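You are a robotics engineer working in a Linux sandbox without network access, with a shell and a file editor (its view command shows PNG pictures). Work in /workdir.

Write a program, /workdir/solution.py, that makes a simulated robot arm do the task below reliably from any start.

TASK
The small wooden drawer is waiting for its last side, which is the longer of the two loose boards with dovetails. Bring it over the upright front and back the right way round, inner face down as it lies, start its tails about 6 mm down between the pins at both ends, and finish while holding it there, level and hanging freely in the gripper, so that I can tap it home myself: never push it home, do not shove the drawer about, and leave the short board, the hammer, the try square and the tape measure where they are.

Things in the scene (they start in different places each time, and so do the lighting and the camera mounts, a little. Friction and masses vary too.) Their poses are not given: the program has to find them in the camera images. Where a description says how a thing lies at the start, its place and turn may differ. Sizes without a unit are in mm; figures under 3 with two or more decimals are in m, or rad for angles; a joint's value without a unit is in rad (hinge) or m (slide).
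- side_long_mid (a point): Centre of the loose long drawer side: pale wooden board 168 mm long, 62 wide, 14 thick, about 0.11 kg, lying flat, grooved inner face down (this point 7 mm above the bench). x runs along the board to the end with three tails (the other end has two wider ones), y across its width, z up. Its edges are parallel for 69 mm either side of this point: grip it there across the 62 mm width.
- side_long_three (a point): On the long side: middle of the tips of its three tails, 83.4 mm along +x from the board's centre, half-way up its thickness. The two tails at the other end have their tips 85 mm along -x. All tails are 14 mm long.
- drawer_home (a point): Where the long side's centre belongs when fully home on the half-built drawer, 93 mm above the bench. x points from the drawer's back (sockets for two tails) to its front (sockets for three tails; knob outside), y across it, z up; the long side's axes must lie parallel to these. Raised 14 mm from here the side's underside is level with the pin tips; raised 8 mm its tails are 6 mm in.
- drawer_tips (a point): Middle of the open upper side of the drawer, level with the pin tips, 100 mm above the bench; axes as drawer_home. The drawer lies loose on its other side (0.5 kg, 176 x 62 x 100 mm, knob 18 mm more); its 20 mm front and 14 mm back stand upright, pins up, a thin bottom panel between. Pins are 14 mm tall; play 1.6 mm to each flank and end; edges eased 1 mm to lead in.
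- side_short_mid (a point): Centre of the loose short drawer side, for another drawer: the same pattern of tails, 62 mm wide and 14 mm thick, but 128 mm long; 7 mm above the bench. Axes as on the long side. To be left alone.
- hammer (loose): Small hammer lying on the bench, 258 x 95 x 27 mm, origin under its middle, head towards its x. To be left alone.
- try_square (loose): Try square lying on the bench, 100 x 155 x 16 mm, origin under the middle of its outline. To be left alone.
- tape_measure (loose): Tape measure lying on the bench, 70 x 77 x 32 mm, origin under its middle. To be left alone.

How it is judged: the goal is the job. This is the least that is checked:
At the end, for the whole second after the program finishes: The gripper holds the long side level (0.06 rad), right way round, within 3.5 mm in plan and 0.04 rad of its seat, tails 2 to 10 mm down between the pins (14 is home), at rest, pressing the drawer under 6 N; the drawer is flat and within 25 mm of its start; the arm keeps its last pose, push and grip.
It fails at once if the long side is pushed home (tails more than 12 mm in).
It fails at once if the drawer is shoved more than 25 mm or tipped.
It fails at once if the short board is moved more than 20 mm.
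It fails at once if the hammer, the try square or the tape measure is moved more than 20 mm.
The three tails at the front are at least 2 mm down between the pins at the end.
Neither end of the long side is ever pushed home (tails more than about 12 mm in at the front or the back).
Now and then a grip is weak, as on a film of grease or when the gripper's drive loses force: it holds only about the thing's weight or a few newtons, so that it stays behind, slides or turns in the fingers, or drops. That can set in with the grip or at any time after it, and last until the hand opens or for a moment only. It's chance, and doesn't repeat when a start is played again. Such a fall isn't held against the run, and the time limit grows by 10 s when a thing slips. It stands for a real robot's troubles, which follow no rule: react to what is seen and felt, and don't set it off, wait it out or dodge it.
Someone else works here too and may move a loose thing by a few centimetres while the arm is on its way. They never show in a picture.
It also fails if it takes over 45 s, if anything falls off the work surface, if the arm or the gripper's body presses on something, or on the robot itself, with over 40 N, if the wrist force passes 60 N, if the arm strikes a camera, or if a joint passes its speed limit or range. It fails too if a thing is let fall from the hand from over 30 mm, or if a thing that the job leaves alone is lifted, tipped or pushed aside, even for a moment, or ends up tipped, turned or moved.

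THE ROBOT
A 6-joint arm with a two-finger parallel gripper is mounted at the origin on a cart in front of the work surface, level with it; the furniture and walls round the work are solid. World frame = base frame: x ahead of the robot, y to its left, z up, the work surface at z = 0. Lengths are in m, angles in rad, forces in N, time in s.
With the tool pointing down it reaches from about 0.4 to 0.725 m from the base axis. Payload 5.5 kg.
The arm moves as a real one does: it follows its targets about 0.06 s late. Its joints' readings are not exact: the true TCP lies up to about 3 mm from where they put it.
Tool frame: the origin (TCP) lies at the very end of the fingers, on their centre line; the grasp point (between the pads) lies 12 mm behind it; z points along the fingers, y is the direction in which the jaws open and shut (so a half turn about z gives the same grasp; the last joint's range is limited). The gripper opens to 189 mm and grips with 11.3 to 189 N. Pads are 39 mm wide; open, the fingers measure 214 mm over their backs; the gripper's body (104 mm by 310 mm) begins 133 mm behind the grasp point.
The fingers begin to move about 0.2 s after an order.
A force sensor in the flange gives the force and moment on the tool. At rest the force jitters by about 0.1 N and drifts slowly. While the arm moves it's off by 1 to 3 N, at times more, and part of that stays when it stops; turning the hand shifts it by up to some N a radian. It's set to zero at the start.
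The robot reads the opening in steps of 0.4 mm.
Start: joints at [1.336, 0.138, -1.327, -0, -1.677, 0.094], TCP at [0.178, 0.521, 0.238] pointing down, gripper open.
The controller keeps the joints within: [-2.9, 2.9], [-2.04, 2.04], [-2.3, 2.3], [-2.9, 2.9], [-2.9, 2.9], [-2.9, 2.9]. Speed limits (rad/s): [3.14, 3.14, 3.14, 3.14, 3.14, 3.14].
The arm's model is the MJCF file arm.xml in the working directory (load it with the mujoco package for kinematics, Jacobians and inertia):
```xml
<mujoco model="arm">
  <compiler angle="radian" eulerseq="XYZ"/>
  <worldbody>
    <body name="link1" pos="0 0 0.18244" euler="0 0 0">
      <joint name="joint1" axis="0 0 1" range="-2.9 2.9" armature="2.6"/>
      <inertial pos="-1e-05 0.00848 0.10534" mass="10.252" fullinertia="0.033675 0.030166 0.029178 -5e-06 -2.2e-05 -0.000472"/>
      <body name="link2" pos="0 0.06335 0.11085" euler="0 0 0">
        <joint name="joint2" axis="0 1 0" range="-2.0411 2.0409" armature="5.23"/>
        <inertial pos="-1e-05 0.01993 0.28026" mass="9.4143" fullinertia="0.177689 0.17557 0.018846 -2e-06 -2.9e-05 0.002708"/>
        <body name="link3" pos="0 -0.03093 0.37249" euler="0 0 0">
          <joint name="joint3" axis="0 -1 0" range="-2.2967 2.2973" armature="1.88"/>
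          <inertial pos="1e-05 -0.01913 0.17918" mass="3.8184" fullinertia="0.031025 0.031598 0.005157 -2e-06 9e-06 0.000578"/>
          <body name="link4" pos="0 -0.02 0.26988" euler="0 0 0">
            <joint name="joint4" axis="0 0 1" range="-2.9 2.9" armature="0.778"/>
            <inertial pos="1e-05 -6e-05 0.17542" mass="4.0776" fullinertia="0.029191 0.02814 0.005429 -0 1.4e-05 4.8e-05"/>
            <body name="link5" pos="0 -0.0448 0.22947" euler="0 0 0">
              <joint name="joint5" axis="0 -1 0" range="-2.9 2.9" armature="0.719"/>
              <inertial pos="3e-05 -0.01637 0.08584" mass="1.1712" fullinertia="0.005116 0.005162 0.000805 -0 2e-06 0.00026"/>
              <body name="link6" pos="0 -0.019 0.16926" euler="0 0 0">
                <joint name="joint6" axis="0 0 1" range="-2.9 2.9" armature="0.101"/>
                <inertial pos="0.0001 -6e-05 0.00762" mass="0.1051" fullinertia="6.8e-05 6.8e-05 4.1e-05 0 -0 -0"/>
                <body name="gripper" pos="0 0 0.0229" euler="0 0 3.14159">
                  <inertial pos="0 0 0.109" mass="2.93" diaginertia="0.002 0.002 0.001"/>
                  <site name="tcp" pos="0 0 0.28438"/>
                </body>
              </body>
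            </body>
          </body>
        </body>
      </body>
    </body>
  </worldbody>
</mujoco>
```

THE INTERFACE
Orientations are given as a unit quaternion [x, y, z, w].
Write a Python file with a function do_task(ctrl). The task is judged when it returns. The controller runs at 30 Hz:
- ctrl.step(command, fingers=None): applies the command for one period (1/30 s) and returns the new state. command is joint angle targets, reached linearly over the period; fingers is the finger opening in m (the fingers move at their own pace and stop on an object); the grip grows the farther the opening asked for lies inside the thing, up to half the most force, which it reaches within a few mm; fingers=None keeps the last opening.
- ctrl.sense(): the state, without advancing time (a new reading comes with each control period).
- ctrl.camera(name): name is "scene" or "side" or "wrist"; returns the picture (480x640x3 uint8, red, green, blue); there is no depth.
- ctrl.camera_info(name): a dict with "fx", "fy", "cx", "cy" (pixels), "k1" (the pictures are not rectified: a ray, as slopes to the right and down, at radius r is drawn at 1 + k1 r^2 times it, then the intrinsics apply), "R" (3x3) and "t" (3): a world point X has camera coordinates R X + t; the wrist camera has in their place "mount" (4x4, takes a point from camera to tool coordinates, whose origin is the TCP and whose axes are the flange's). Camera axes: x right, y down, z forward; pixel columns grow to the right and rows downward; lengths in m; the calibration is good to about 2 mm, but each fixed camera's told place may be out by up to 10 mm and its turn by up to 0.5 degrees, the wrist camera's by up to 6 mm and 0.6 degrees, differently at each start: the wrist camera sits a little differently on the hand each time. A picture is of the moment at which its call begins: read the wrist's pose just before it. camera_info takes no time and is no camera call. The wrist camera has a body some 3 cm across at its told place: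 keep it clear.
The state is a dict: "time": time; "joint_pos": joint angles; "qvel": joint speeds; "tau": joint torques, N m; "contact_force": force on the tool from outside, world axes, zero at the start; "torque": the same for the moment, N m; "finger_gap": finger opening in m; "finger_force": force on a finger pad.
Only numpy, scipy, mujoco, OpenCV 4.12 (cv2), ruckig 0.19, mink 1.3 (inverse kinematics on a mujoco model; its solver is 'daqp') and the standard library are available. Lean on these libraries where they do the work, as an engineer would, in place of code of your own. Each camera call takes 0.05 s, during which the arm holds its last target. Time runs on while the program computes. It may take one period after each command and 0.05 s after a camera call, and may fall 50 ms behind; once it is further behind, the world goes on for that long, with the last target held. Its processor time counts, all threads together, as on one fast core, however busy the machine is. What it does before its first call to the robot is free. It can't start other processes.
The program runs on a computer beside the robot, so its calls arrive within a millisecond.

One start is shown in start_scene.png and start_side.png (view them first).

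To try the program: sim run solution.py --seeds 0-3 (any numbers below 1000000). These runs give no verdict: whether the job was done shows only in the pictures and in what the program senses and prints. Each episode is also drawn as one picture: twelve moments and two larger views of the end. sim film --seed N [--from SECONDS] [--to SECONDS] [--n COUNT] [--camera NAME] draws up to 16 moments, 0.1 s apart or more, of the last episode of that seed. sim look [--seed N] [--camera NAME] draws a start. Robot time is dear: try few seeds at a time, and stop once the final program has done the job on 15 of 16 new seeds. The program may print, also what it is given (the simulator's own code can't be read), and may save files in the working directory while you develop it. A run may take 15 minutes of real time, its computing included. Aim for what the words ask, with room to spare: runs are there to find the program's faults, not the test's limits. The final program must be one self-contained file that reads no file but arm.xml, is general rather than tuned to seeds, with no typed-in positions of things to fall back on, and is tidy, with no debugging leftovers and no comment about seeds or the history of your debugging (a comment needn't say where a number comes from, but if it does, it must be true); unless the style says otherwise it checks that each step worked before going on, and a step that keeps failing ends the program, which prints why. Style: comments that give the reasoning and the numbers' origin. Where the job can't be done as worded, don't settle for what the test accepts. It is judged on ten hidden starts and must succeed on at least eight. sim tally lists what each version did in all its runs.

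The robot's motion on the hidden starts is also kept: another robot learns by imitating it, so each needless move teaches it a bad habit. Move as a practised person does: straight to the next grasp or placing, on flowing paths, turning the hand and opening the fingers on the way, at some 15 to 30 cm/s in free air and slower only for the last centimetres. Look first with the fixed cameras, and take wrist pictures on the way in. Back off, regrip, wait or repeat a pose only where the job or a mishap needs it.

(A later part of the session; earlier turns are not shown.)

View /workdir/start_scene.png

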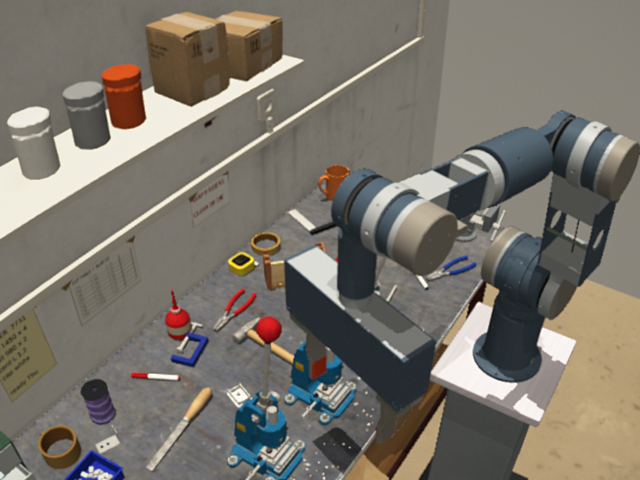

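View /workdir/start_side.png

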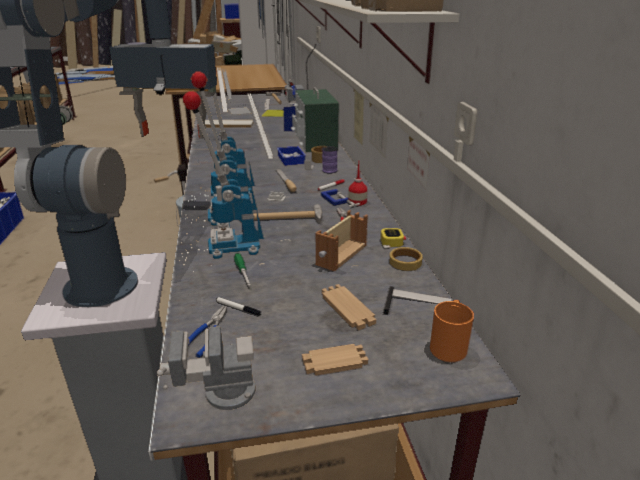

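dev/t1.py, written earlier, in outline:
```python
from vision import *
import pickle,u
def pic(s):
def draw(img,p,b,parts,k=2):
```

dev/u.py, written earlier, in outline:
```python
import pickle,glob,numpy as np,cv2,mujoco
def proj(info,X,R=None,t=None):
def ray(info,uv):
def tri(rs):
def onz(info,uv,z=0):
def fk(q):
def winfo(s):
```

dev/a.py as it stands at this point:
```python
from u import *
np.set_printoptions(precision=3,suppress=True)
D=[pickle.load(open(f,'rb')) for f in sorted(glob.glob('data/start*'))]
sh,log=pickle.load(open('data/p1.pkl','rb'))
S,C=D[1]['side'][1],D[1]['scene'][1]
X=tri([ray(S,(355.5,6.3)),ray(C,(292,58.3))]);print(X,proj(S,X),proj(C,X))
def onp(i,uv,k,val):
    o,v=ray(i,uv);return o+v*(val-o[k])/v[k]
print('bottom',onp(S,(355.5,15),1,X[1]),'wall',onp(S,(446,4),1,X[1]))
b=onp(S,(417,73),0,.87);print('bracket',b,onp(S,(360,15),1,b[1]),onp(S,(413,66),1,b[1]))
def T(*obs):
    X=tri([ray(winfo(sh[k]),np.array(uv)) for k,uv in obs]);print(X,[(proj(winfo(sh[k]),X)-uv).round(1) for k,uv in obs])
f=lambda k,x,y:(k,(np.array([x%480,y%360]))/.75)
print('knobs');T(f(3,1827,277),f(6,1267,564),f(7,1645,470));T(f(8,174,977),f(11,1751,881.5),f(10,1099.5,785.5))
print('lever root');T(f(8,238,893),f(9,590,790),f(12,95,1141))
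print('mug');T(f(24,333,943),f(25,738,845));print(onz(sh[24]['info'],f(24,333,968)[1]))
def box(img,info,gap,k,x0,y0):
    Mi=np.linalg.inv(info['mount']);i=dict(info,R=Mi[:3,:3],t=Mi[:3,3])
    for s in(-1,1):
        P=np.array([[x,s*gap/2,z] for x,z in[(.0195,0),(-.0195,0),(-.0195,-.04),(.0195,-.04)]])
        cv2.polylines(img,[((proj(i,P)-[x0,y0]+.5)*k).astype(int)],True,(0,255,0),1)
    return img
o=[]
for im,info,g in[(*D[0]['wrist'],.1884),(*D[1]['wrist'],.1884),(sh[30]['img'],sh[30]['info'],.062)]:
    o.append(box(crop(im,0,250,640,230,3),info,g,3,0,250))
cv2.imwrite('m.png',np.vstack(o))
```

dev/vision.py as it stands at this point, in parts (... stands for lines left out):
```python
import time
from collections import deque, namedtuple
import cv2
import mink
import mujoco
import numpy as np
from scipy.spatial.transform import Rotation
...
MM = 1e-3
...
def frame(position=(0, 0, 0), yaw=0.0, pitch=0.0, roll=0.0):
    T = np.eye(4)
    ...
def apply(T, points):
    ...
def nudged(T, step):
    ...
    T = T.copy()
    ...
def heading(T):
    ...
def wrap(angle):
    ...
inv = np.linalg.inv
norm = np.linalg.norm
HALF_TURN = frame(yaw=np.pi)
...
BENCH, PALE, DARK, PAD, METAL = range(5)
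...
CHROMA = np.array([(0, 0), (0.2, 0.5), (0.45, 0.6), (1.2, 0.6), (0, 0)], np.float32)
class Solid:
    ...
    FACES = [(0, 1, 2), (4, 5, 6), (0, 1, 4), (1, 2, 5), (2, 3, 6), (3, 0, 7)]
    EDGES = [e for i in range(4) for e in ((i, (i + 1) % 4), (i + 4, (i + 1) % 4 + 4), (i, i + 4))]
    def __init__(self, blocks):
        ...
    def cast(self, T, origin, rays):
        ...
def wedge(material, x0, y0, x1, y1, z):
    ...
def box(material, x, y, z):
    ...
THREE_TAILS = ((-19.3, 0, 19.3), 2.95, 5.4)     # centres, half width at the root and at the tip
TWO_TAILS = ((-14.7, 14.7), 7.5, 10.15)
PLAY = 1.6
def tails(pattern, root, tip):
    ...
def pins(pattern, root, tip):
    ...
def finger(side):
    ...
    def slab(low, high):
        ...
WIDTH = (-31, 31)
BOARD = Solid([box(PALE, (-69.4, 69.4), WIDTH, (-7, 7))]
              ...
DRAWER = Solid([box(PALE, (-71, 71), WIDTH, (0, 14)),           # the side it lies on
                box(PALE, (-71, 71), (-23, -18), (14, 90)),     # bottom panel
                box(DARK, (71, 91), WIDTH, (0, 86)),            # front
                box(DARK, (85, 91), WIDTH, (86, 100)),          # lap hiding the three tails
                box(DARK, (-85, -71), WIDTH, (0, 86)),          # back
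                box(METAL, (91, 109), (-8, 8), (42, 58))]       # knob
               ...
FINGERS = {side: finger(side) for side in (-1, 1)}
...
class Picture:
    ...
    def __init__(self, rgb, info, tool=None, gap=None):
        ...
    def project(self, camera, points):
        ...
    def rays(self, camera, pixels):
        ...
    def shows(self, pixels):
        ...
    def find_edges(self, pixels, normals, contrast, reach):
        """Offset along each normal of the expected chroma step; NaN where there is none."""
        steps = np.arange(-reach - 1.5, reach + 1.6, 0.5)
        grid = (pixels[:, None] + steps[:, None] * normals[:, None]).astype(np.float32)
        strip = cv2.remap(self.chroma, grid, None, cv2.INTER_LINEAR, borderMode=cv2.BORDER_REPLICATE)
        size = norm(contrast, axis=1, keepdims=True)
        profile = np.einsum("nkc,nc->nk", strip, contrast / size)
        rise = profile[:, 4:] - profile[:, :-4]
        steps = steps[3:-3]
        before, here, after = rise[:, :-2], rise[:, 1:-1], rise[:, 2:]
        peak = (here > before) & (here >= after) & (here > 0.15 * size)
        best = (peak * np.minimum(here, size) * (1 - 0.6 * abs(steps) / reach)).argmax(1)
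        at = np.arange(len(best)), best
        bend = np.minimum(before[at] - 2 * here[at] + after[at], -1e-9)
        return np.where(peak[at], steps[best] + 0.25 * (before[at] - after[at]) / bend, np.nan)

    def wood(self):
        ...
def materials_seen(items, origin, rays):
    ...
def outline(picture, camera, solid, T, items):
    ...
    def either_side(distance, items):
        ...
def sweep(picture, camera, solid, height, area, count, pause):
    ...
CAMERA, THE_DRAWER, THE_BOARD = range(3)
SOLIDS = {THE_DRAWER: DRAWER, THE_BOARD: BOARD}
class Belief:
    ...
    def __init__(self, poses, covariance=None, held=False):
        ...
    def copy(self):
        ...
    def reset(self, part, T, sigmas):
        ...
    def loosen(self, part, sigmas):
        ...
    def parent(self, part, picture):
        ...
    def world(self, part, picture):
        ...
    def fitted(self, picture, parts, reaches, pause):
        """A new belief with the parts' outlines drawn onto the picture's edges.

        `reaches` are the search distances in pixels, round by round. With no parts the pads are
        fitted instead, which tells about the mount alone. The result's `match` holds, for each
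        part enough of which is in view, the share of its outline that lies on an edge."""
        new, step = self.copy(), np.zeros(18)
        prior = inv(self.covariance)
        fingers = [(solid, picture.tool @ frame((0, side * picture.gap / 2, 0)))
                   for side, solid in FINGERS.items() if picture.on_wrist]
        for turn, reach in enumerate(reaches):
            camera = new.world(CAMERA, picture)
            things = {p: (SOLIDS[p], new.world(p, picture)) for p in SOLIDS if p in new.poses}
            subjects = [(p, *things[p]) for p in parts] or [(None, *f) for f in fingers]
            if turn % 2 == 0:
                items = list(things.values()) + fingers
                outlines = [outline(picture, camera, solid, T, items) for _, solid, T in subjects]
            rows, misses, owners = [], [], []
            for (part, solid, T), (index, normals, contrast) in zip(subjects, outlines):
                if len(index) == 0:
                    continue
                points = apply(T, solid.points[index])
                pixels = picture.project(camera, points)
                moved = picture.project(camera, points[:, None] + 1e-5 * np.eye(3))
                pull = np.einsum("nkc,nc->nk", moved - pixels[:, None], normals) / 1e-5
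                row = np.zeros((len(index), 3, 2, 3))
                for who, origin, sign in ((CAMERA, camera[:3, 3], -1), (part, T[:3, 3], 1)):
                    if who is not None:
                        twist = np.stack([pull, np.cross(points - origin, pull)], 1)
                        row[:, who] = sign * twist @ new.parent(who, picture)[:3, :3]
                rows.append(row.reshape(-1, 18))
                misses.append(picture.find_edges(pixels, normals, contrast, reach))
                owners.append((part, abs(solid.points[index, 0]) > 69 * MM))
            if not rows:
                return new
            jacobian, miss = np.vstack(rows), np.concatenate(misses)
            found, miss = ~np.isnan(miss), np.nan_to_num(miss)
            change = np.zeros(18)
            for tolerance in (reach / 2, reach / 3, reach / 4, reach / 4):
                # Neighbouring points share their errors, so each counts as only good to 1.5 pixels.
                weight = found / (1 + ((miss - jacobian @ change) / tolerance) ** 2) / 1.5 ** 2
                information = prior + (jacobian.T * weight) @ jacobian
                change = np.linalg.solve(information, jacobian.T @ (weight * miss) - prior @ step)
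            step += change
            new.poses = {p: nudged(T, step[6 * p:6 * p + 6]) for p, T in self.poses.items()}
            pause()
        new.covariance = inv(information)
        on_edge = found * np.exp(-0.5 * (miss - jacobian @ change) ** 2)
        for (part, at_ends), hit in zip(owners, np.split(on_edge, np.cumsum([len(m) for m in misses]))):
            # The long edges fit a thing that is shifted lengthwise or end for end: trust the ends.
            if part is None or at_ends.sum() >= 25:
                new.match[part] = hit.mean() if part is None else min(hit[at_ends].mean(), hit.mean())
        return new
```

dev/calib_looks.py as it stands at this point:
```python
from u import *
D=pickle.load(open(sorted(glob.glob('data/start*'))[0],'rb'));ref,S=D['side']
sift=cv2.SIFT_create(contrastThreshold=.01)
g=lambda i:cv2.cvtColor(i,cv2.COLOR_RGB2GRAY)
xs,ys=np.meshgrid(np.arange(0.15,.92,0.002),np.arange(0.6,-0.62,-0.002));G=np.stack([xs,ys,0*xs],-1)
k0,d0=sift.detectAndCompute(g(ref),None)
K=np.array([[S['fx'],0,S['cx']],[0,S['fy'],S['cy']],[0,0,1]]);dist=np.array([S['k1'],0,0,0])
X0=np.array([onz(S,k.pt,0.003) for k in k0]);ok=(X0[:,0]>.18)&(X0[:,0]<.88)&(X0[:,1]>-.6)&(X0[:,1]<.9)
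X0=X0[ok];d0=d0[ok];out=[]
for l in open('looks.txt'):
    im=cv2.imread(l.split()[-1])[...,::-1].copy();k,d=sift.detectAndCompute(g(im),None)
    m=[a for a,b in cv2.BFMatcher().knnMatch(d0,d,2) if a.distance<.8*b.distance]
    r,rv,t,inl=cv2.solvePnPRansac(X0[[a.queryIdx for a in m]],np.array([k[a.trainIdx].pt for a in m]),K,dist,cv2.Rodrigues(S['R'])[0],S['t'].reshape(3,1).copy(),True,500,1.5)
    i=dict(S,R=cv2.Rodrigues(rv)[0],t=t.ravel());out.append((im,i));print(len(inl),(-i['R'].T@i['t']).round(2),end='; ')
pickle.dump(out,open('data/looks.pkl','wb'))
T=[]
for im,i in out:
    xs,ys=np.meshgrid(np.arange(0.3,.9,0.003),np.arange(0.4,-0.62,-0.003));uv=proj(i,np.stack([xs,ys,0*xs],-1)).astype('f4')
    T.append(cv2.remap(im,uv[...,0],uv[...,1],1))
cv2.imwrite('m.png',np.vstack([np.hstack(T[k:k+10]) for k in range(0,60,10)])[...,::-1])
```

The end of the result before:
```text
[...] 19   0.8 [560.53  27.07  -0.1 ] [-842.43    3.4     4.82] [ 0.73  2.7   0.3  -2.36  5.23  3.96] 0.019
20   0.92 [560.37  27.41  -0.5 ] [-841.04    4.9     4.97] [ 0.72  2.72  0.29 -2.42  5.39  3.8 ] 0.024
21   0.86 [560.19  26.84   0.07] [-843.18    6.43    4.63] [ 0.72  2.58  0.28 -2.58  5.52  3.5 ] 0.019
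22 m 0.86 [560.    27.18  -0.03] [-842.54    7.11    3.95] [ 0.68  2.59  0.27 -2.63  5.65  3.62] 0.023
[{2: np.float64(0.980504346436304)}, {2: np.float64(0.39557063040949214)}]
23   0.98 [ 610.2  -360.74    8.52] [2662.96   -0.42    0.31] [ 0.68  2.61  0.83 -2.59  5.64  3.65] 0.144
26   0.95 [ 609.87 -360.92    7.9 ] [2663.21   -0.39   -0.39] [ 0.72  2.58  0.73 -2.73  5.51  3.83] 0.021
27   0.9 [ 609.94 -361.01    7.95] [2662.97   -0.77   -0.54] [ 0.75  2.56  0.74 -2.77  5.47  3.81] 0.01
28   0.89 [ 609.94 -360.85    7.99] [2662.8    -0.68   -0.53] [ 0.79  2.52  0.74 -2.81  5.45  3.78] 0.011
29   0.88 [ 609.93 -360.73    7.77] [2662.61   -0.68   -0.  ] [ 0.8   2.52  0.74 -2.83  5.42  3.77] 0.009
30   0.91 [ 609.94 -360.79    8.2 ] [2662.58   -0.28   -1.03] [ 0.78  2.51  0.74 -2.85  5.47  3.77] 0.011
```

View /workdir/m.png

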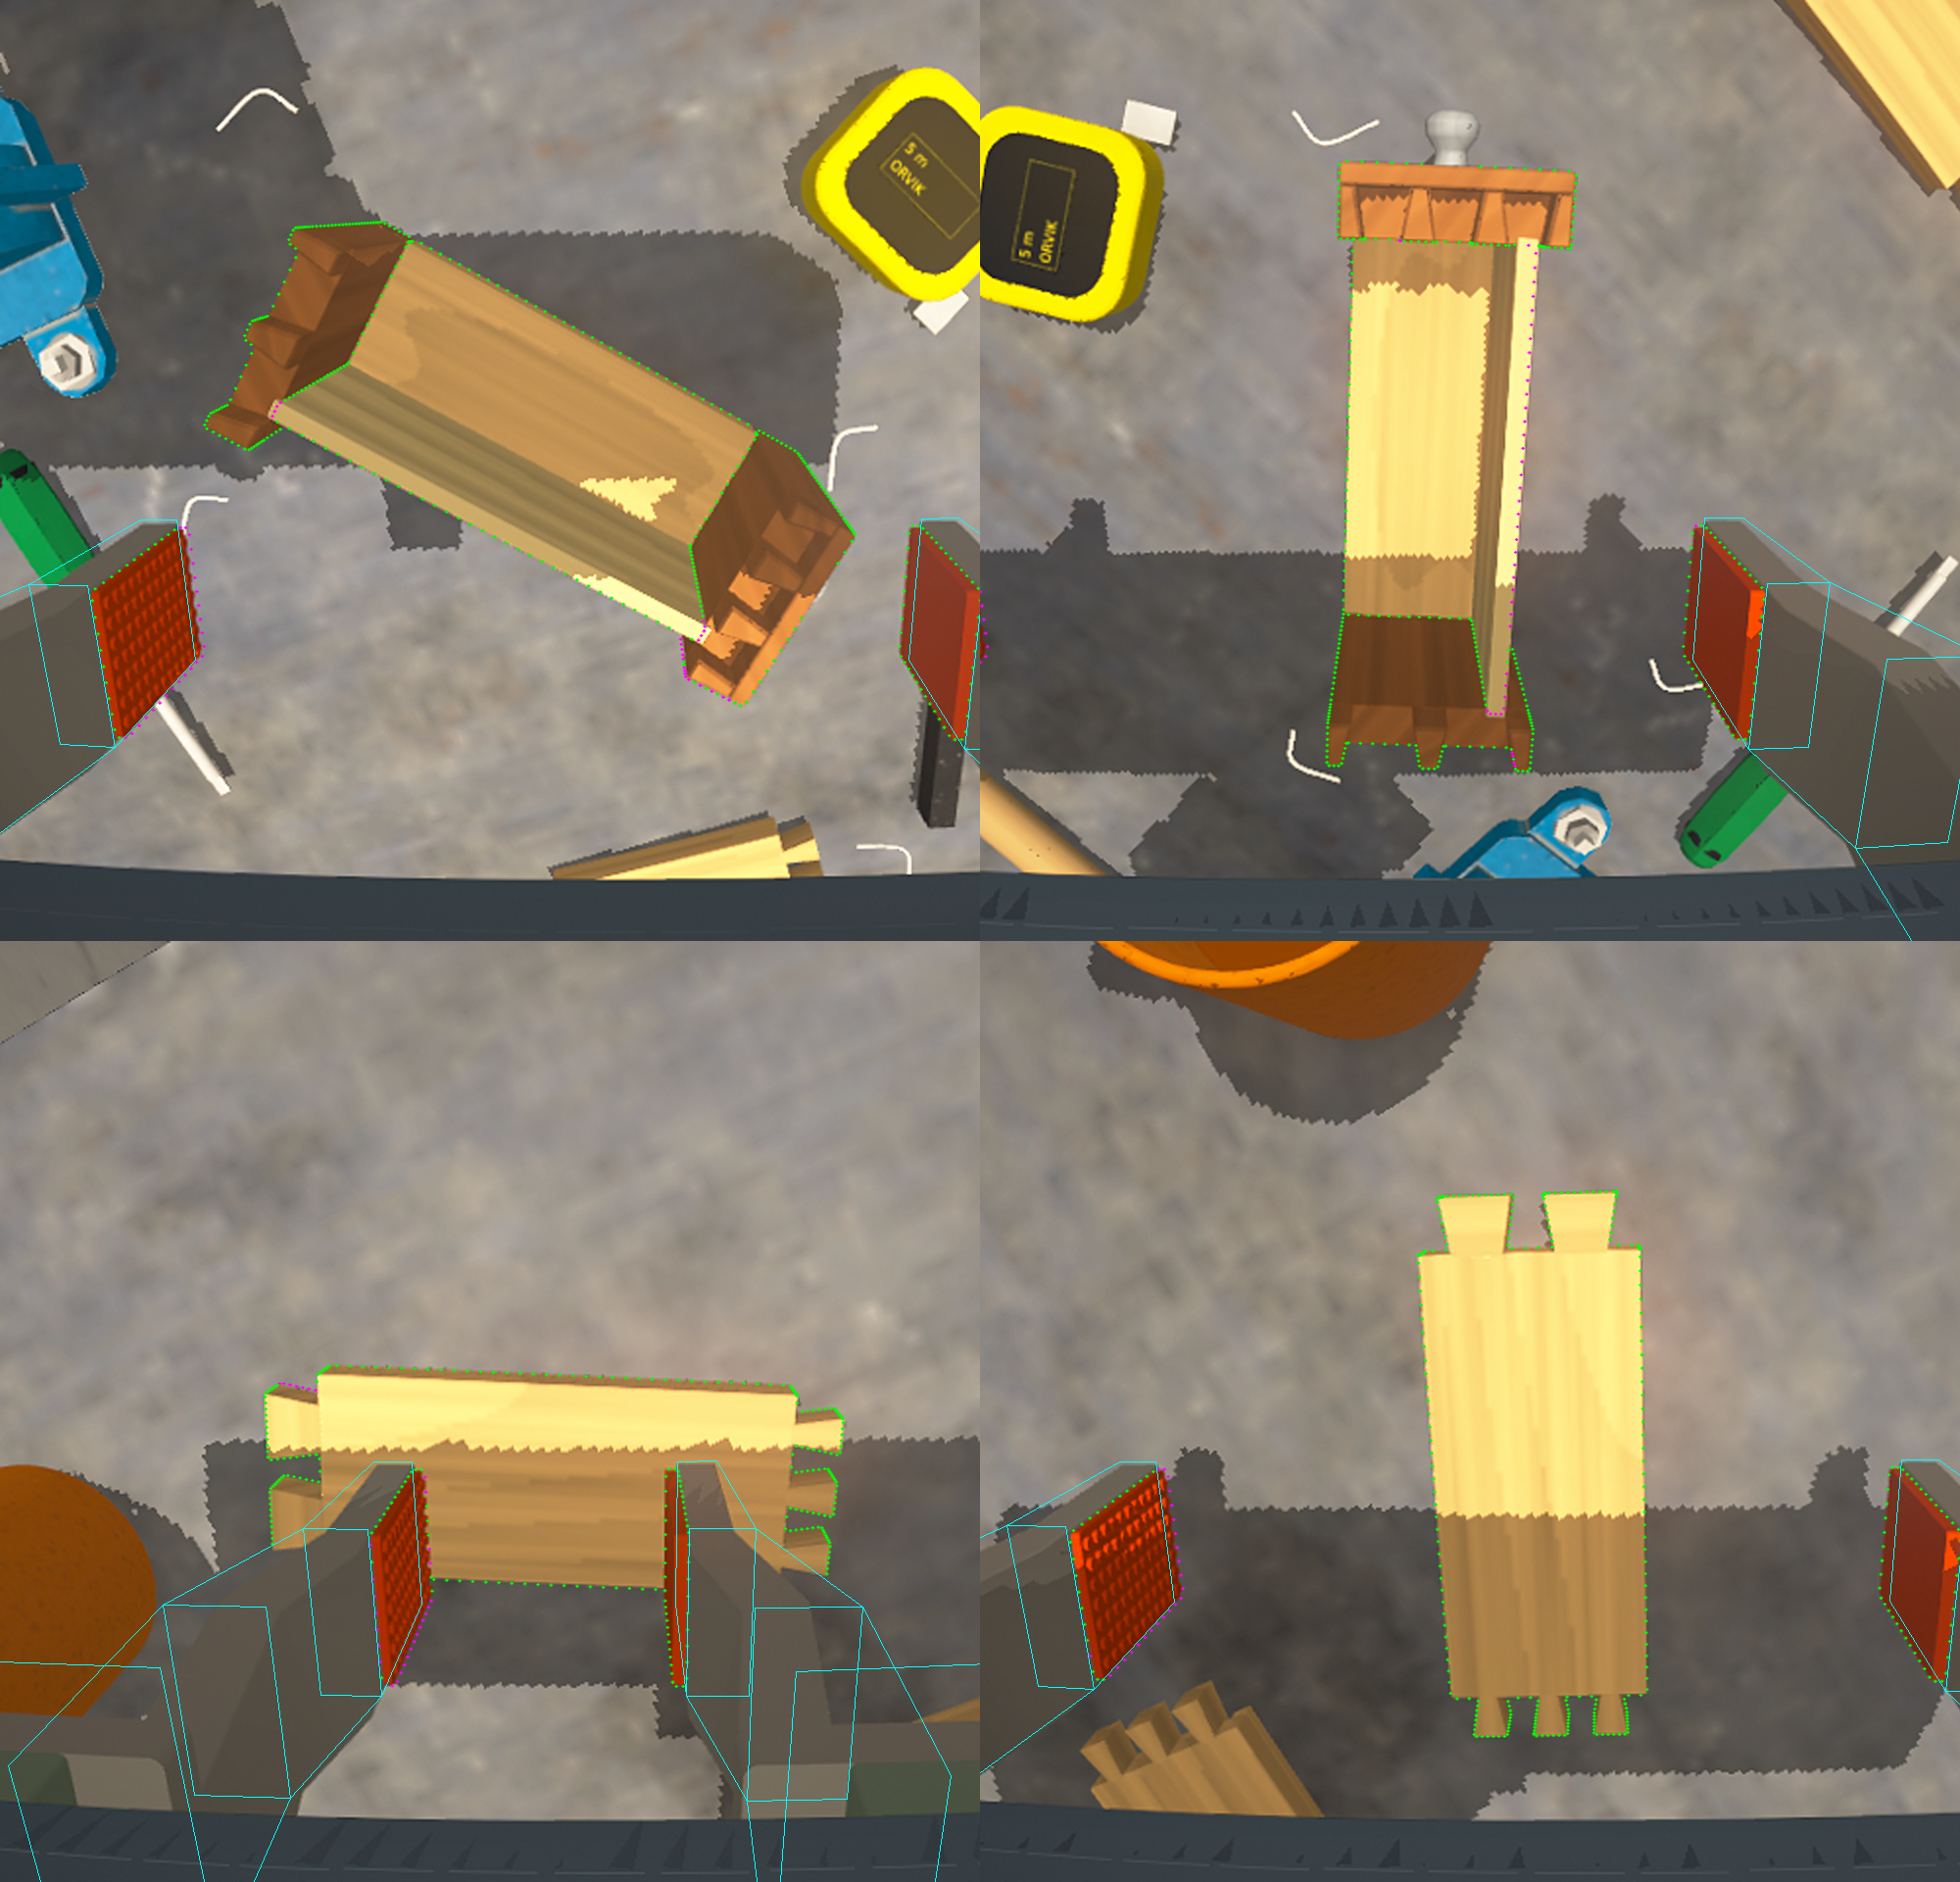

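```bash
cd /workdir; cat > dev/t2.py <<'E'
from t1 import *
import vision as V
info=sh[2]['info'];M0=info['mount'];R=[]
for l in open('looksw.txt'):
    im=cv2.imread(l.split()[-1])[...,::-1].copy()
    b=Belief({0:M0});b.reset(0,M0,[.0035]*3+[.006]*3)
    b=b.fitted(Picture(im,info,np.eye(4),.1884),[],(20,12,6,3,2),nop)
    E=b.poses[0]@inv(M0);R.append(np.r_[b.match[None],(b.poses[0]-M0)[:3,3]*1e3,Rotation.from_matrix(E[:3,:3]).as_rotvec()*1e3,E[:3,3]*1e3])
R=np.array(R);print(R[:,0]);print(R.mean(0),R.std(0),abs(R).max(0),sep='\n')
# dimension fit
from scipy.optimize import least_squares
b=Belief({0:M0});b.reset(0,M0,[.0035]*3+[.006]*3);b=b.fitted(pic(sh[2]),[],(16,8,4,2),nop);b.loosen(0,[.001]*3+[.002]*3)
b.reset(1,frame((.56,.027,0),-.843),[.002]*3+[.004]*3);b.reset(2,frame((.61,-.361,.008),2.663),[.002]*3+[.004]*3)
acc={}
for k in [14,15,16,17,18,19,20,21,22,23,26,27,28]:
    part=1 if k<23 else 2;p=pic(sh[k]);b.loosen(part,[.001]*3+[.003]*3);b=b.fitted(p,[part],(6,3,2),nop)
    S=SOLIDS[part];T=b.poses[part];cam=b.world(0,p)
    f=[(s,p.tool@frame((0,sd*p.gap/2,0))) for sd,s in FINGERS.items()]
    i,n,c=outline(p,cam,S,T,[(S,T)]+f);X=apply(T,S.points[i]);px=p.project(cam,X);m=p.find_edges(px,n,c,4)
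    J=np.einsum('nkc,nc->nk',p.project(cam,X[:,None]+1e-3*T[:3,:3].T)-px[:,None],n)
    for j,e,Jj in zip(i,m,J):
        if np.isnan(e):continue
        t=S.tangents[j];o=S.points[j]-t*(t@S.points[j])
        acc.setdefault((part,tuple(np.round(o*1e3,1)),tuple(np.round(abs(t),1))),[]).append((e,Jj,S.points[j]))
for key,v in sorted(acc.items()):
    if len(v)<20:continue
    e=np.array([a[0] for a in v]);J=np.array([a[1] for a in v]);d=np.linalg.solve(J.T@J+.05*len(v)*np.eye(3),J.T@e)
    if norm(d)>.25:print(key[0],np.mean([a[2] for a in v],0)*1e3,np.array(key[2]),len(v),d)
E
python dev/t2.py
cat > dev/t3.py <<'E'
from t1 import *
L=pickle.load(open('data/looks.pkl','rb'));O=[];res=[]
for n,(im,info) in enumerate(L):
    t=time.process_time();p=Picture(im,info);C=np.eye(4);C[:3,:3]=info['R'];C[:3,3]=info['t'];C=inv(C)
    b=Belief({0:C});s=''
    for part,h,area,cnt in((1,0,(.42,.74,-.16,.26),3),(2,.007,(.38,.74,-.54,-.04),2)):
        r=[]
        for T0 in sweep(p,C,SOLIDS[part],h,area,cnt,nop):
            for T in(T0,T0@HALF_TURN):
                a=b.copy();a.reset(part,T,[.01,.01,.001,.002,.002,.15]);r.append(a.fitted(p,[part],(6,4,3,2),nop))
        m=np.array([a.match.get(part,0) for a in r]);b=r[m.argmax()];T=b.poses[part]
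        s+=f' {m} {T[:2,3]} {heading(T):.2f} |'
    print(n,s,round(time.process_time()-t,2));res.append(b.poses)
    d=draw(im,p,b,[1,2])
    for q,h in((1,.05),(2,0)):cv2.circle(d,tuple((p.project(C,apply(b.poses[q],np.array([.11,0,h])))*2).astype(int)),3,(0,0,255),-1)
    d=d[370:830,480:860].copy();cv2.putText(d,str(n),(5,20),0,.7,(0,255,255),2);O.append(d)
pickle.dump(res,open('data/poses.pkl','wb'))
for j in range(3):cv2.imwrite(f's{j}.png',np.vstack([np.hstack(O[k:k+5]) for k in range(20*j,20*j+20,5)]))
E
python dev/t3.py
```

```text
[0.93 0.85 0.82 0.96 0.94 0.89 0.96 0.9  0.94 0.85 0.91 0.94 0.91 0.85 0.88 0.91 0.86 0.85 0.85 0.87 0.85 0.88 0.95 0.91 0.83 0.93 0.86 0.87 0.96 0.95 0.89 0.91 0.91 0.91 0.91 0.91 0.89 0.89 0.85
 0.79]
[ 0.89 -0.73 -0.85 -0.94  2.08 -0.53  0.3  -0.85 -1.39 -1.03]
[0.04 2.55 2.34 2.35 1.93 1.96 3.88 3.01 2.83 2.41]
[0.96 5.7  5.88 6.03 7.8  4.48 8.16 6.74 7.24 6.43]
1 [-85.   -26.75  93.  ] [0. 0. 1.] 28 [0.12 0.4  0.  ]
1 [-85.    -4.07 100.  ] [0. 1. 0.] 50 [0.25 0.   0.06]
1 [-85.    31.    50.58] [0. 0. 1.] 52 [-0.15 -0.28  0.  ]
1 [-71.   -23.    50.68] [0. 0. 1.] 73 [-0.21 -0.86  0.  ]
1 [-71. -18.  52.] [0. 0. 1.] 76 [-0.26  0.08 -0.  ]
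1 [-71.  -20.5  90. ] [0. 1. 0.] 21 [-1.32 -0.    0.02]
1 [-71.    31.    57.29] [0. 0. 1.] 149 [-0.26 -0.22  0.  ]
1 [ 15.53 -31.   100.  ] [1. 0. 0.] 68 [-0.    0.27 -0.48]
1 [  2.43 -23.    90.  ] [1. 0. 0.] 111 [ 0.   -0.62 -0.75]
1 [-15.43 -18.    90.  ] [1. 0. 0.] 34 [ 0.    0.3  -0.78]
1 [ 71. -23.  52.] [0. 0. 1.] 38 [ 0.75 -0.67 -0.  ]
1 [ 71. -18.  52.] [0. 0. 1.] 38 [ 0.8  -0.18 -0.  ]
1 [71.    5.71 14.  ] [0. 1. 0.] 39 [ 0.44 -0.    0.19]
1 [71.   -0.39 86.  ] [0. 1. 0.] 25 [ 0.43 -0.    0.33]
1 [71.   24.15 93.  ] [0. 0. 1.] 28 [ 0.08  0.29 -0.  ]
1 [71.   31.   59.22] [0. 0. 1.] 94 [ 0.98  0.42 -0.  ]
1 [ 91.   -31.    54.47] [0. 0. 1.] 88 [-0.15  0.62  0.  ]
1 [ 91.    -1.06 100.  ] [0. 1. 0.] 62 [-0.12  0.    0.25]
1 [91.   31.   55.53] [0. 0. 1.] 115 [-0.23 -0.34  0.  ]
2 [-85.     4.55  -0.  ] [0. 0. 1.] 21 [-0.18  0.3  -0.  ]
2 [-78.08  -5.73  -7.  ] [1.  0.2 0. ] 21 [-0.04 -0.23  0.56]
2 [ -0. -31.   7.] [1. 0. 0.] 105 [ 0.   -0.04 -0.63]
2 [ 0. 31.  7.] [1. 0. 0.] 105 [ 0.    0.07 -0.46]
2 [-77.5  -23.58   7.  ] [1.  0.2 0. ] 23 [-0.03  0.16 -0.58]
2 [-77.5   23.58   7.  ] [1.  0.2 0. ] 23 [-0.04 -0.24 -0.39]
2 [69.4   0.41  7.  ] [0. 1. 0.] 33 [-0.01  0.   -0.32]
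0  [0.78 0.49 0.78 0.5  0.23 0.28] [0.52 0.13] 2.08 | [0.87 0.73 0.04 0.03] [ 0.5  -0.25] 0.45 | 0.23
1  [0.86 0.62 0.38 0.38 0.17 0.27] [0.59 0.12] -1.59 | [0.89 0.85 0.89 0.85] [ 0.53 -0.37] 2.76 | 0.28
2  [0.9  0.53 0.9  0.52 0.26 0.23] [ 0.46 -0.05] -2.80 | [0.95 0.54 0.   0.  ] [ 0.49 -0.44] 1.84 | 0.25
3  [0.8  0.45 0.34 0.27 0.31 0.31] [0.52 0.02] 1.79 | [0.53 0.95 0.47 0.45] [ 0.61 -0.29] -1.49 | 0.3
4  [0.8  0.55 0.8  0.55 0.37 0.42] [0.58 0.06] -0.42 | [0.04 0.03 0.48 0.43] [ 0.59 -0.37] 0.20 | 0.27
5  [0.82 0.6  0.36 0.33 0.45 0.28] [0.57 0.09] -1.24 | [0.91 0.5  0.47 0.45] [ 0.47 -0.44] 1.02 | 0.28
6  [0.69 0.38 0.19 0.15 0.7  0.38] [0.53 0.07] 1.85 | [0.03 0.02 0.96 0.88] [ 0.71 -0.15] 2.44 | 0.27
7  [0.86 0.57 0.54 0.86 0.85 0.56] [ 0.57 -0.04] 3.01 | [0.95 0.14 0.03 0.03] [ 0.47 -0.43] 1.20 | 0.28
8  [0.84 0.58 0.35 0.35 0.2  0.18] [ 0.55 -0.05] -2.22 | [0.57 0.95 0.18 0.3 ] [ 0.58 -0.43] -2.42 | 0.29
9  [0.77 0.56 0.76 0.62 0.79 0.54] [0.65 0.  ] -0.08 | [0.73 0.89 0.02 0.  ] [ 0.5  -0.24] -2.68 | 0.29
10  [0.89 0.53 0.26 0.19 0.88 0.29] [ 0.55 -0.01] 2.12 | [0.96 0.56 0.04 0.03] [ 0.45 -0.33] 1.94 | 0.28
11  [0.9  0.6  0.48 0.31 0.42 0.41] [ 0.58 -0.07] -1.34 | [0.53 0.96 0.03 0.04] [ 0.5  -0.35] -2.00 | 0.28
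12  [0.78 0.57 0.26 0.24 0.54 0.78] [0.59 0.02] -0.74 | [0.76 0.94 0.06 0.04] [ 0.54 -0.22] -0.76 | 0.26
13  [0.79 0.54 0.79 0.54 0.61 0.41] [0.62 0.1 ] 2.36 | [0.55 0.39 0.21 0.25] [ 0.41 -0.3 ] 0.67 | 0.27
14  [0.83 0.56 0.51 0.35 0.37 0.35] [ 0.56 -0.11] -1.49 | [0.63 0.93 0.03 0.04] [ 0.61 -0.27] -2.52 | 0.29
15  [0.88 0.52 0.52 0.52 0.87 0.46] [ 0.52 -0.01] 2.62 | [0.75 0.9  0.75 0.9 ] [ 0.56 -0.42] -2.91 | 0.29
16  [0.91 0.66 0.37 0.4  0.47 0.37] [0.61 0.12] -1.58 | [0.91 0.83 0.9  0.83] [ 0.57 -0.32] 0.20 | 0.27
17  [0.88 0.55 0.3  0.18 0.42 0.55] [0.55 0.09] -2.32 | [0.91 0.96 0.97 0.91] [ 0.54 -0.43] 3.00 | 0.28
18  [0.79 0.57 0.79 0.57 0.4  0.21] [0.66 0.06] -0.61 | [0.9  0.76 0.89 0.74] [ 0.59 -0.39] 2.41 | 0.27
19  [0.77 0.5  0.26 0.15 0.53 0.36] [0.62 0.06] 1.96 | [0.81 0.92 0.92 0.82] [ 0.59 -0.22] -3.03 | 0.28
20  [0.71 0.52 0.7  0.31 0.31 0.4 ] [0.58 0.06] -0.47 | [0.53 0.95 0.08 0.07] [ 0.49 -0.28] -1.77 | 0.28
21  [0.83 0.48 0.83 0.49 0.84 0.48] [ 0.61 -0.09] -0.21 | [0.94 0.66 0.   0.  ] [ 0.59 -0.4 ] 2.05 | 0.26
22  [0.8  0.46 0.26 0.25 0.27 0.26] [ 0.55 -0.06] 1.80 | [0.61 0.91 0.05 0.05] [ 0.58 -0.27] -1.12 | 0.28
23  [0.84 0.64 0.83 0.46 0.84 0.6 ] [0.62 0.09] 2.92 | [0.79 0.9  0.79 0.9 ] [ 0.49 -0.32] -0.50 | 0.27
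24  [0.66 0.53 0.37 0.26 0.53 0.36] [0.49 0.1 ] -0.82 | [0.04 0.04 0.02 0.02] [ 0.53 -0.37] 2.72 | 0.29
25  [0.79 0.45 0.39 0.35 0.38 0.44] [0.53 0.05] 1.75 | [0.93 0.53 0.33 0.53] [ 0.62 -0.32] 1.62 | 0.29
26  [0.88 0.55 0.27 0.28 0.36 0.35] [0.56 0.02] 1.30 | [0.94 0.52 0.03 0.03] [ 0.47 -0.36] 1.10 | 0.28
27  [0.79 0.55 0.8  0.55 0.36 0.36] [0.5  0.11] -3.00 | [0.96 0.58 0.02 0.02] [ 0.6 -0.3] 1.32 | 0.28
28  [0.78 0.49 0.66 0.33 0.16 0.27] [ 0.66 -0.06] 2.27 | [0.91 0.76 0.01 0.01] [ 0.56 -0.35] 2.44 | 0.28
29  [0.91 0.58 0.18 0.25 0.34 0.29] [0.47 0.  ] -1.41 | [0.52 0.96 0.47 0.39] [ 0.56 -0.42] -1.72 | 0.29
30  [0.83 0.6  0.83 0.61 0.43 0.28] [0.5  0.06] -0.42 | [0.88 0.72 0.02 0.02] [ 0.49 -0.24] 0.55 | 0.3
31  [0.83 0.55 0.65 0.47 0.83 0.54] [0.55 0.06] -3.10 | [0.03 0.44 0.94 0.6 ] [ 0.53 -0.18] 1.41 | 0.29
32  [0.81 0.49 0.8  0.4  0.27 0.27] [0.53 0.11] -2.83 | [0.96 0.93 0.93 0.96] [ 0.56 -0.26] 0.01 | 0.28
33  [0.95 0.63 0.38 0.39 0.28 0.3 ] [ 0.56 -0.02] -1.59 | [0.99 0.57 0.64 0.6 ] [ 0.44 -0.32] 1.20 | 0.29
34  [0.85 0.55 0.25 0.73 0.31 0.28] [0.58 0.16] 1.48 | [0.65 0.93 0.25 0.3 ] [ 0.6  -0.32] -2.60 | 0.28
35  [0.86 0.49 0.86 0.4  0.34 0.7 ] [0.57 0.04] 0.18 | [0.04 0.05 0.68 0.96] [ 0.54 -0.16] -1.13 | 0.29
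36  [0.81 0.58 0.47 0.33 0.28 0.25] [0.47 0.02] -1.26 | [0.92 0.82 0.92 0.82] [ 0.52 -0.34] 0.20 | 0.29
37  [0.6  0.47 0.36 0.3  0.38 0.42] [0.46 0.13] -1.12 | [0.01 0.01 0.9  0.74] [ 0.62 -0.2 ] 2.26 | 0.31
38  [0.79 0.61 0.29 0.31 0.33 0.29] [0.53 0.03] -1.04 | [0.94 0.53 0.3  0.18] [ 0.47 -0.37] 1.77 | 0.29
39  [0.78 0.54 0.31 0.18 0.78 0.55] [ 0.62 -0.08] -0.75 | [0.89 0.95 0.   0.  ] [ 0.54 -0.34] 3.11 | 0.26
40  [0.91 0.6  0.28 0.27 0.21 0.24] [0.63 0.06] -1.92 | [0.9  0.95 0.02 0.5 ] [ 0.47 -0.16] -0.40 | 0.27
41  [0.87 0.51 0.35 0.3  0.25 0.45] [0.57 0.13] 0.89 | [0.79 0.64 0.19 0.22] [ 0.43 -0.33] 2.55 | 0.27
42  [0.82 0.54 0.22 0.27 0.4  0.42] [ 0.45 -0.  ] -1.39 | [0.02 0.47 0.91 0.57] [ 0.56 -0.18] 0.88 | 0.29
43  [0.79 0.48 0.43 0.26 0.26 0.43] [0.52 0.13] 1.91 | [0.56 0.93 0.62 0.33] [ 0.49 -0.35] -1.14 | 0.28
44  [0.79 0.5  0.33 0.35 0.79 0.5 ] [ 0.65 -0.02] 2.70 | [0.96 0.55 0.33 0.19] [ 0.49 -0.32] 1.54 | 0.28
45  [0.85 0.49 0.23 0.36 0.22 0.33] [ 0.66 -0.11] 1.39 | [0.87 0.72 0.   0.  ] [ 0.51 -0.3 ] 2.40 | 0.26
46  [0.9  0.5  0.31 0.41 0.26 0.48] [0.56 0.06] 1.65 | [0.88 0.94 0.88 0.93] [ 0.47 -0.33] -0.38 | 0.28
47  [0.78 0.43 0.27 0.38 0.3  0.23] [0.51 0.18] 1.87 | [0.53 0.97 0.49 0.43] [ 0.52 -0.32] -1.51 | 0.29
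48  [0.88 0.56 0.88 0.55 0.88 0.56] [0.52 0.14] -2.59 | [0.72 0.92 0.66 0.89] [ 0.64 -0.29] -2.76 | 0.28
49  [0.87 0.55 0.32 0.46 0.24 0.22] [ 0.59 -0.08] -1.98 | [0.58 0.96 0.   0.  ] [ 0.52 -0.32] -2.27 | 0.27
50  [0.88 0.63 0.3  0.35 0.31 0.34] [0.56 0.08] 1.36 | [0.03 0.03 0.7  0.85] [ 0.58 -0.14] -2.67 | 0.29
51  [0.72 0.45 0.74 0.39 0.74 0.46] [ 0.62 -0.04] -0.34 | [0.97 0.76 0.01 0.01] [ 0.63 -0.32] 2.09 | 0.3
52  [0.94 0.6  0.94 0.7  0.92 0.57] [0.54 0.  ] -0.06 | [0.02 0.02 0.67 0.92] [ 0.56 -0.15] -2.47 | 0.3
53  [0.92 0.58 0.92 0.62 0.39 0.77] [ 0.57 -0.02] 2.89 | [0.9  0.72 0.28 0.23] [ 0.55 -0.38] 2.29 | 0.31
54  [0.88 0.6  0.48 0.3  0.4  0.34] [ 0.56 -0.01] -1.33 | [0.95 0.85 0.64 0.27] [ 0.55 -0.4 ] 0.18 | 0.29
55  [0.81 0.58 0.29 0.28 0.43 0.43] [0.45 0.07] -1.50 | [0.52 0.93 0.55 0.28] [ 0.47 -0.4 ] -1.12 | 0.31
56  [0.87 0.56 0.88 0.67 0.86 0.52] [ 0.56 -0.08] -0.00 | [0.82 0.93 0.83 0.72] [ 0.55 -0.4 ] -2.96 | 0.29
57  [0.82 0.5  0.44 0.39 0.44 0.33] [0.47 0.02] 1.06 | [0.75 0.91 0.76 0.9 ] [ 0.62 -0.36] -2.88 | 0.29
58  [0.8  0.55 0.8  0.56 0.34 0.26] [0.54 0.02] -2.63 | [0.74 0.91 0.3  0.89] [ 0.6  -0.31] -2.78 | 0.29
59  [0.86 0.49 0.86 0.32 0.86 0.31] [ 0.57 -0.08] 0.17 | [0.93 0.51 0.   0.  ] [ 0.52 -0.34] 1.09 | 0.29
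```

```bash
cd /workdir; cat > dev/a.py <<'E'
from u import *
import itertools
sh,log=pickle.load(open('data/p1.pkl','rb'))
B=[((.28,.44),(.085,.235),(0,.04)),((.29,.375),(.13,.195),(0,.19)),((.375,.42),(.125,.20),(0,.14)),((.19,.375),(-.46,-.33),(0,.11)),((.745,.835),(-.445,-.355),(0,.105))]
Ls=[((.28,.162,.422),(.345,.162,.17)),((.287,.374,.44),(.345,.374,.17)),((.318,.587,.415),(.345,.587,.17))]
def dr(im,i):
    im=cv2.resize(im[...,::-1],None,fx=2,fy=2,interpolation=cv2.INTER_CUBIC)
    P=lambda X:tuple((proj(i,np.array(X))*2).astype(int))
    for b in B:
        C=list(itertools.product(*b))
        for p,q in itertools.combinations(C,2):
            if sum(a!=c for a,c in zip(p,q))==1: cv2.line(im,P(p),P(q),(0,255,255),1)
    for p,q in Ls: cv2.line(im,P(p),P(q),(0,255,0),1)
    return im
L=pickle.load(open('data/looks.pkl','rb'))
cv2.imwrite('m.png',np.vstack([np.hstack([dr(sh[10]['img'],sh[10]['info'])[50:850,250:1000],dr(sh[11]['img'],sh[11]['info'])[160:,500:1250],dr(*L[37])[50:850,250:750]]),np.hstack([dr(sh[12]['img'],winfo(sh[12]))[:,:1000],dr(sh[9]['img'],winfo(sh[9]))[:,:1000]])]))
E
python dev/a.py
```

View /workdir/m.png

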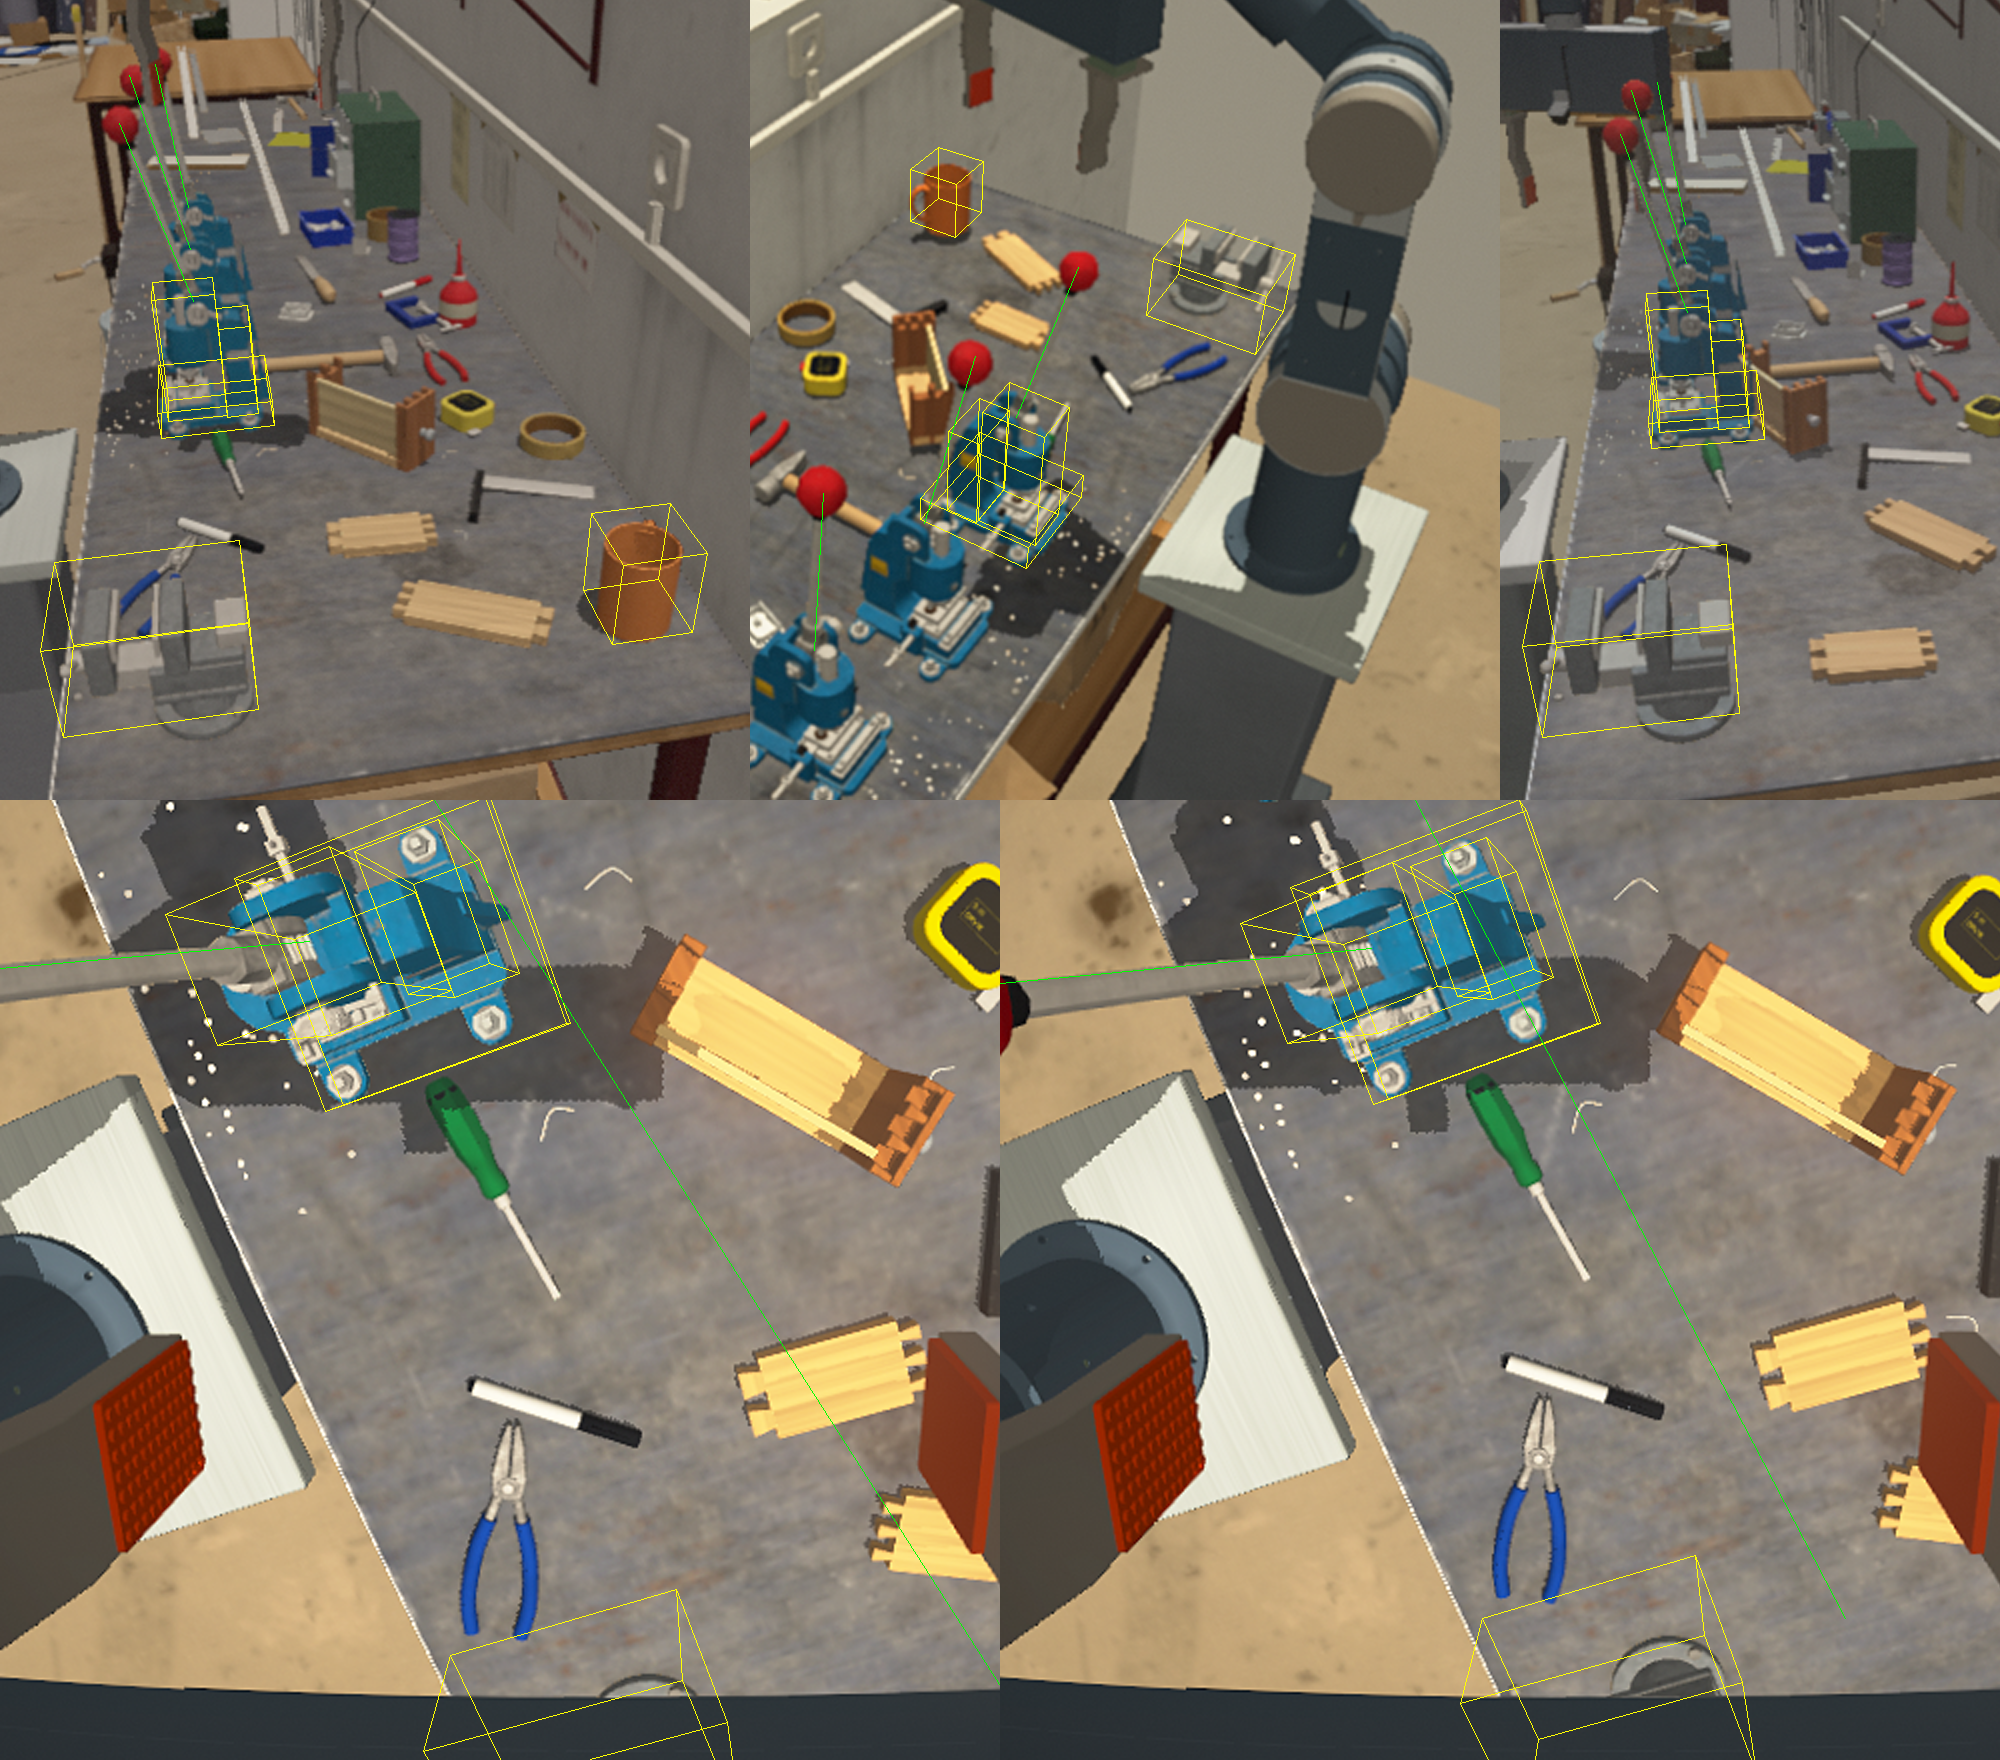

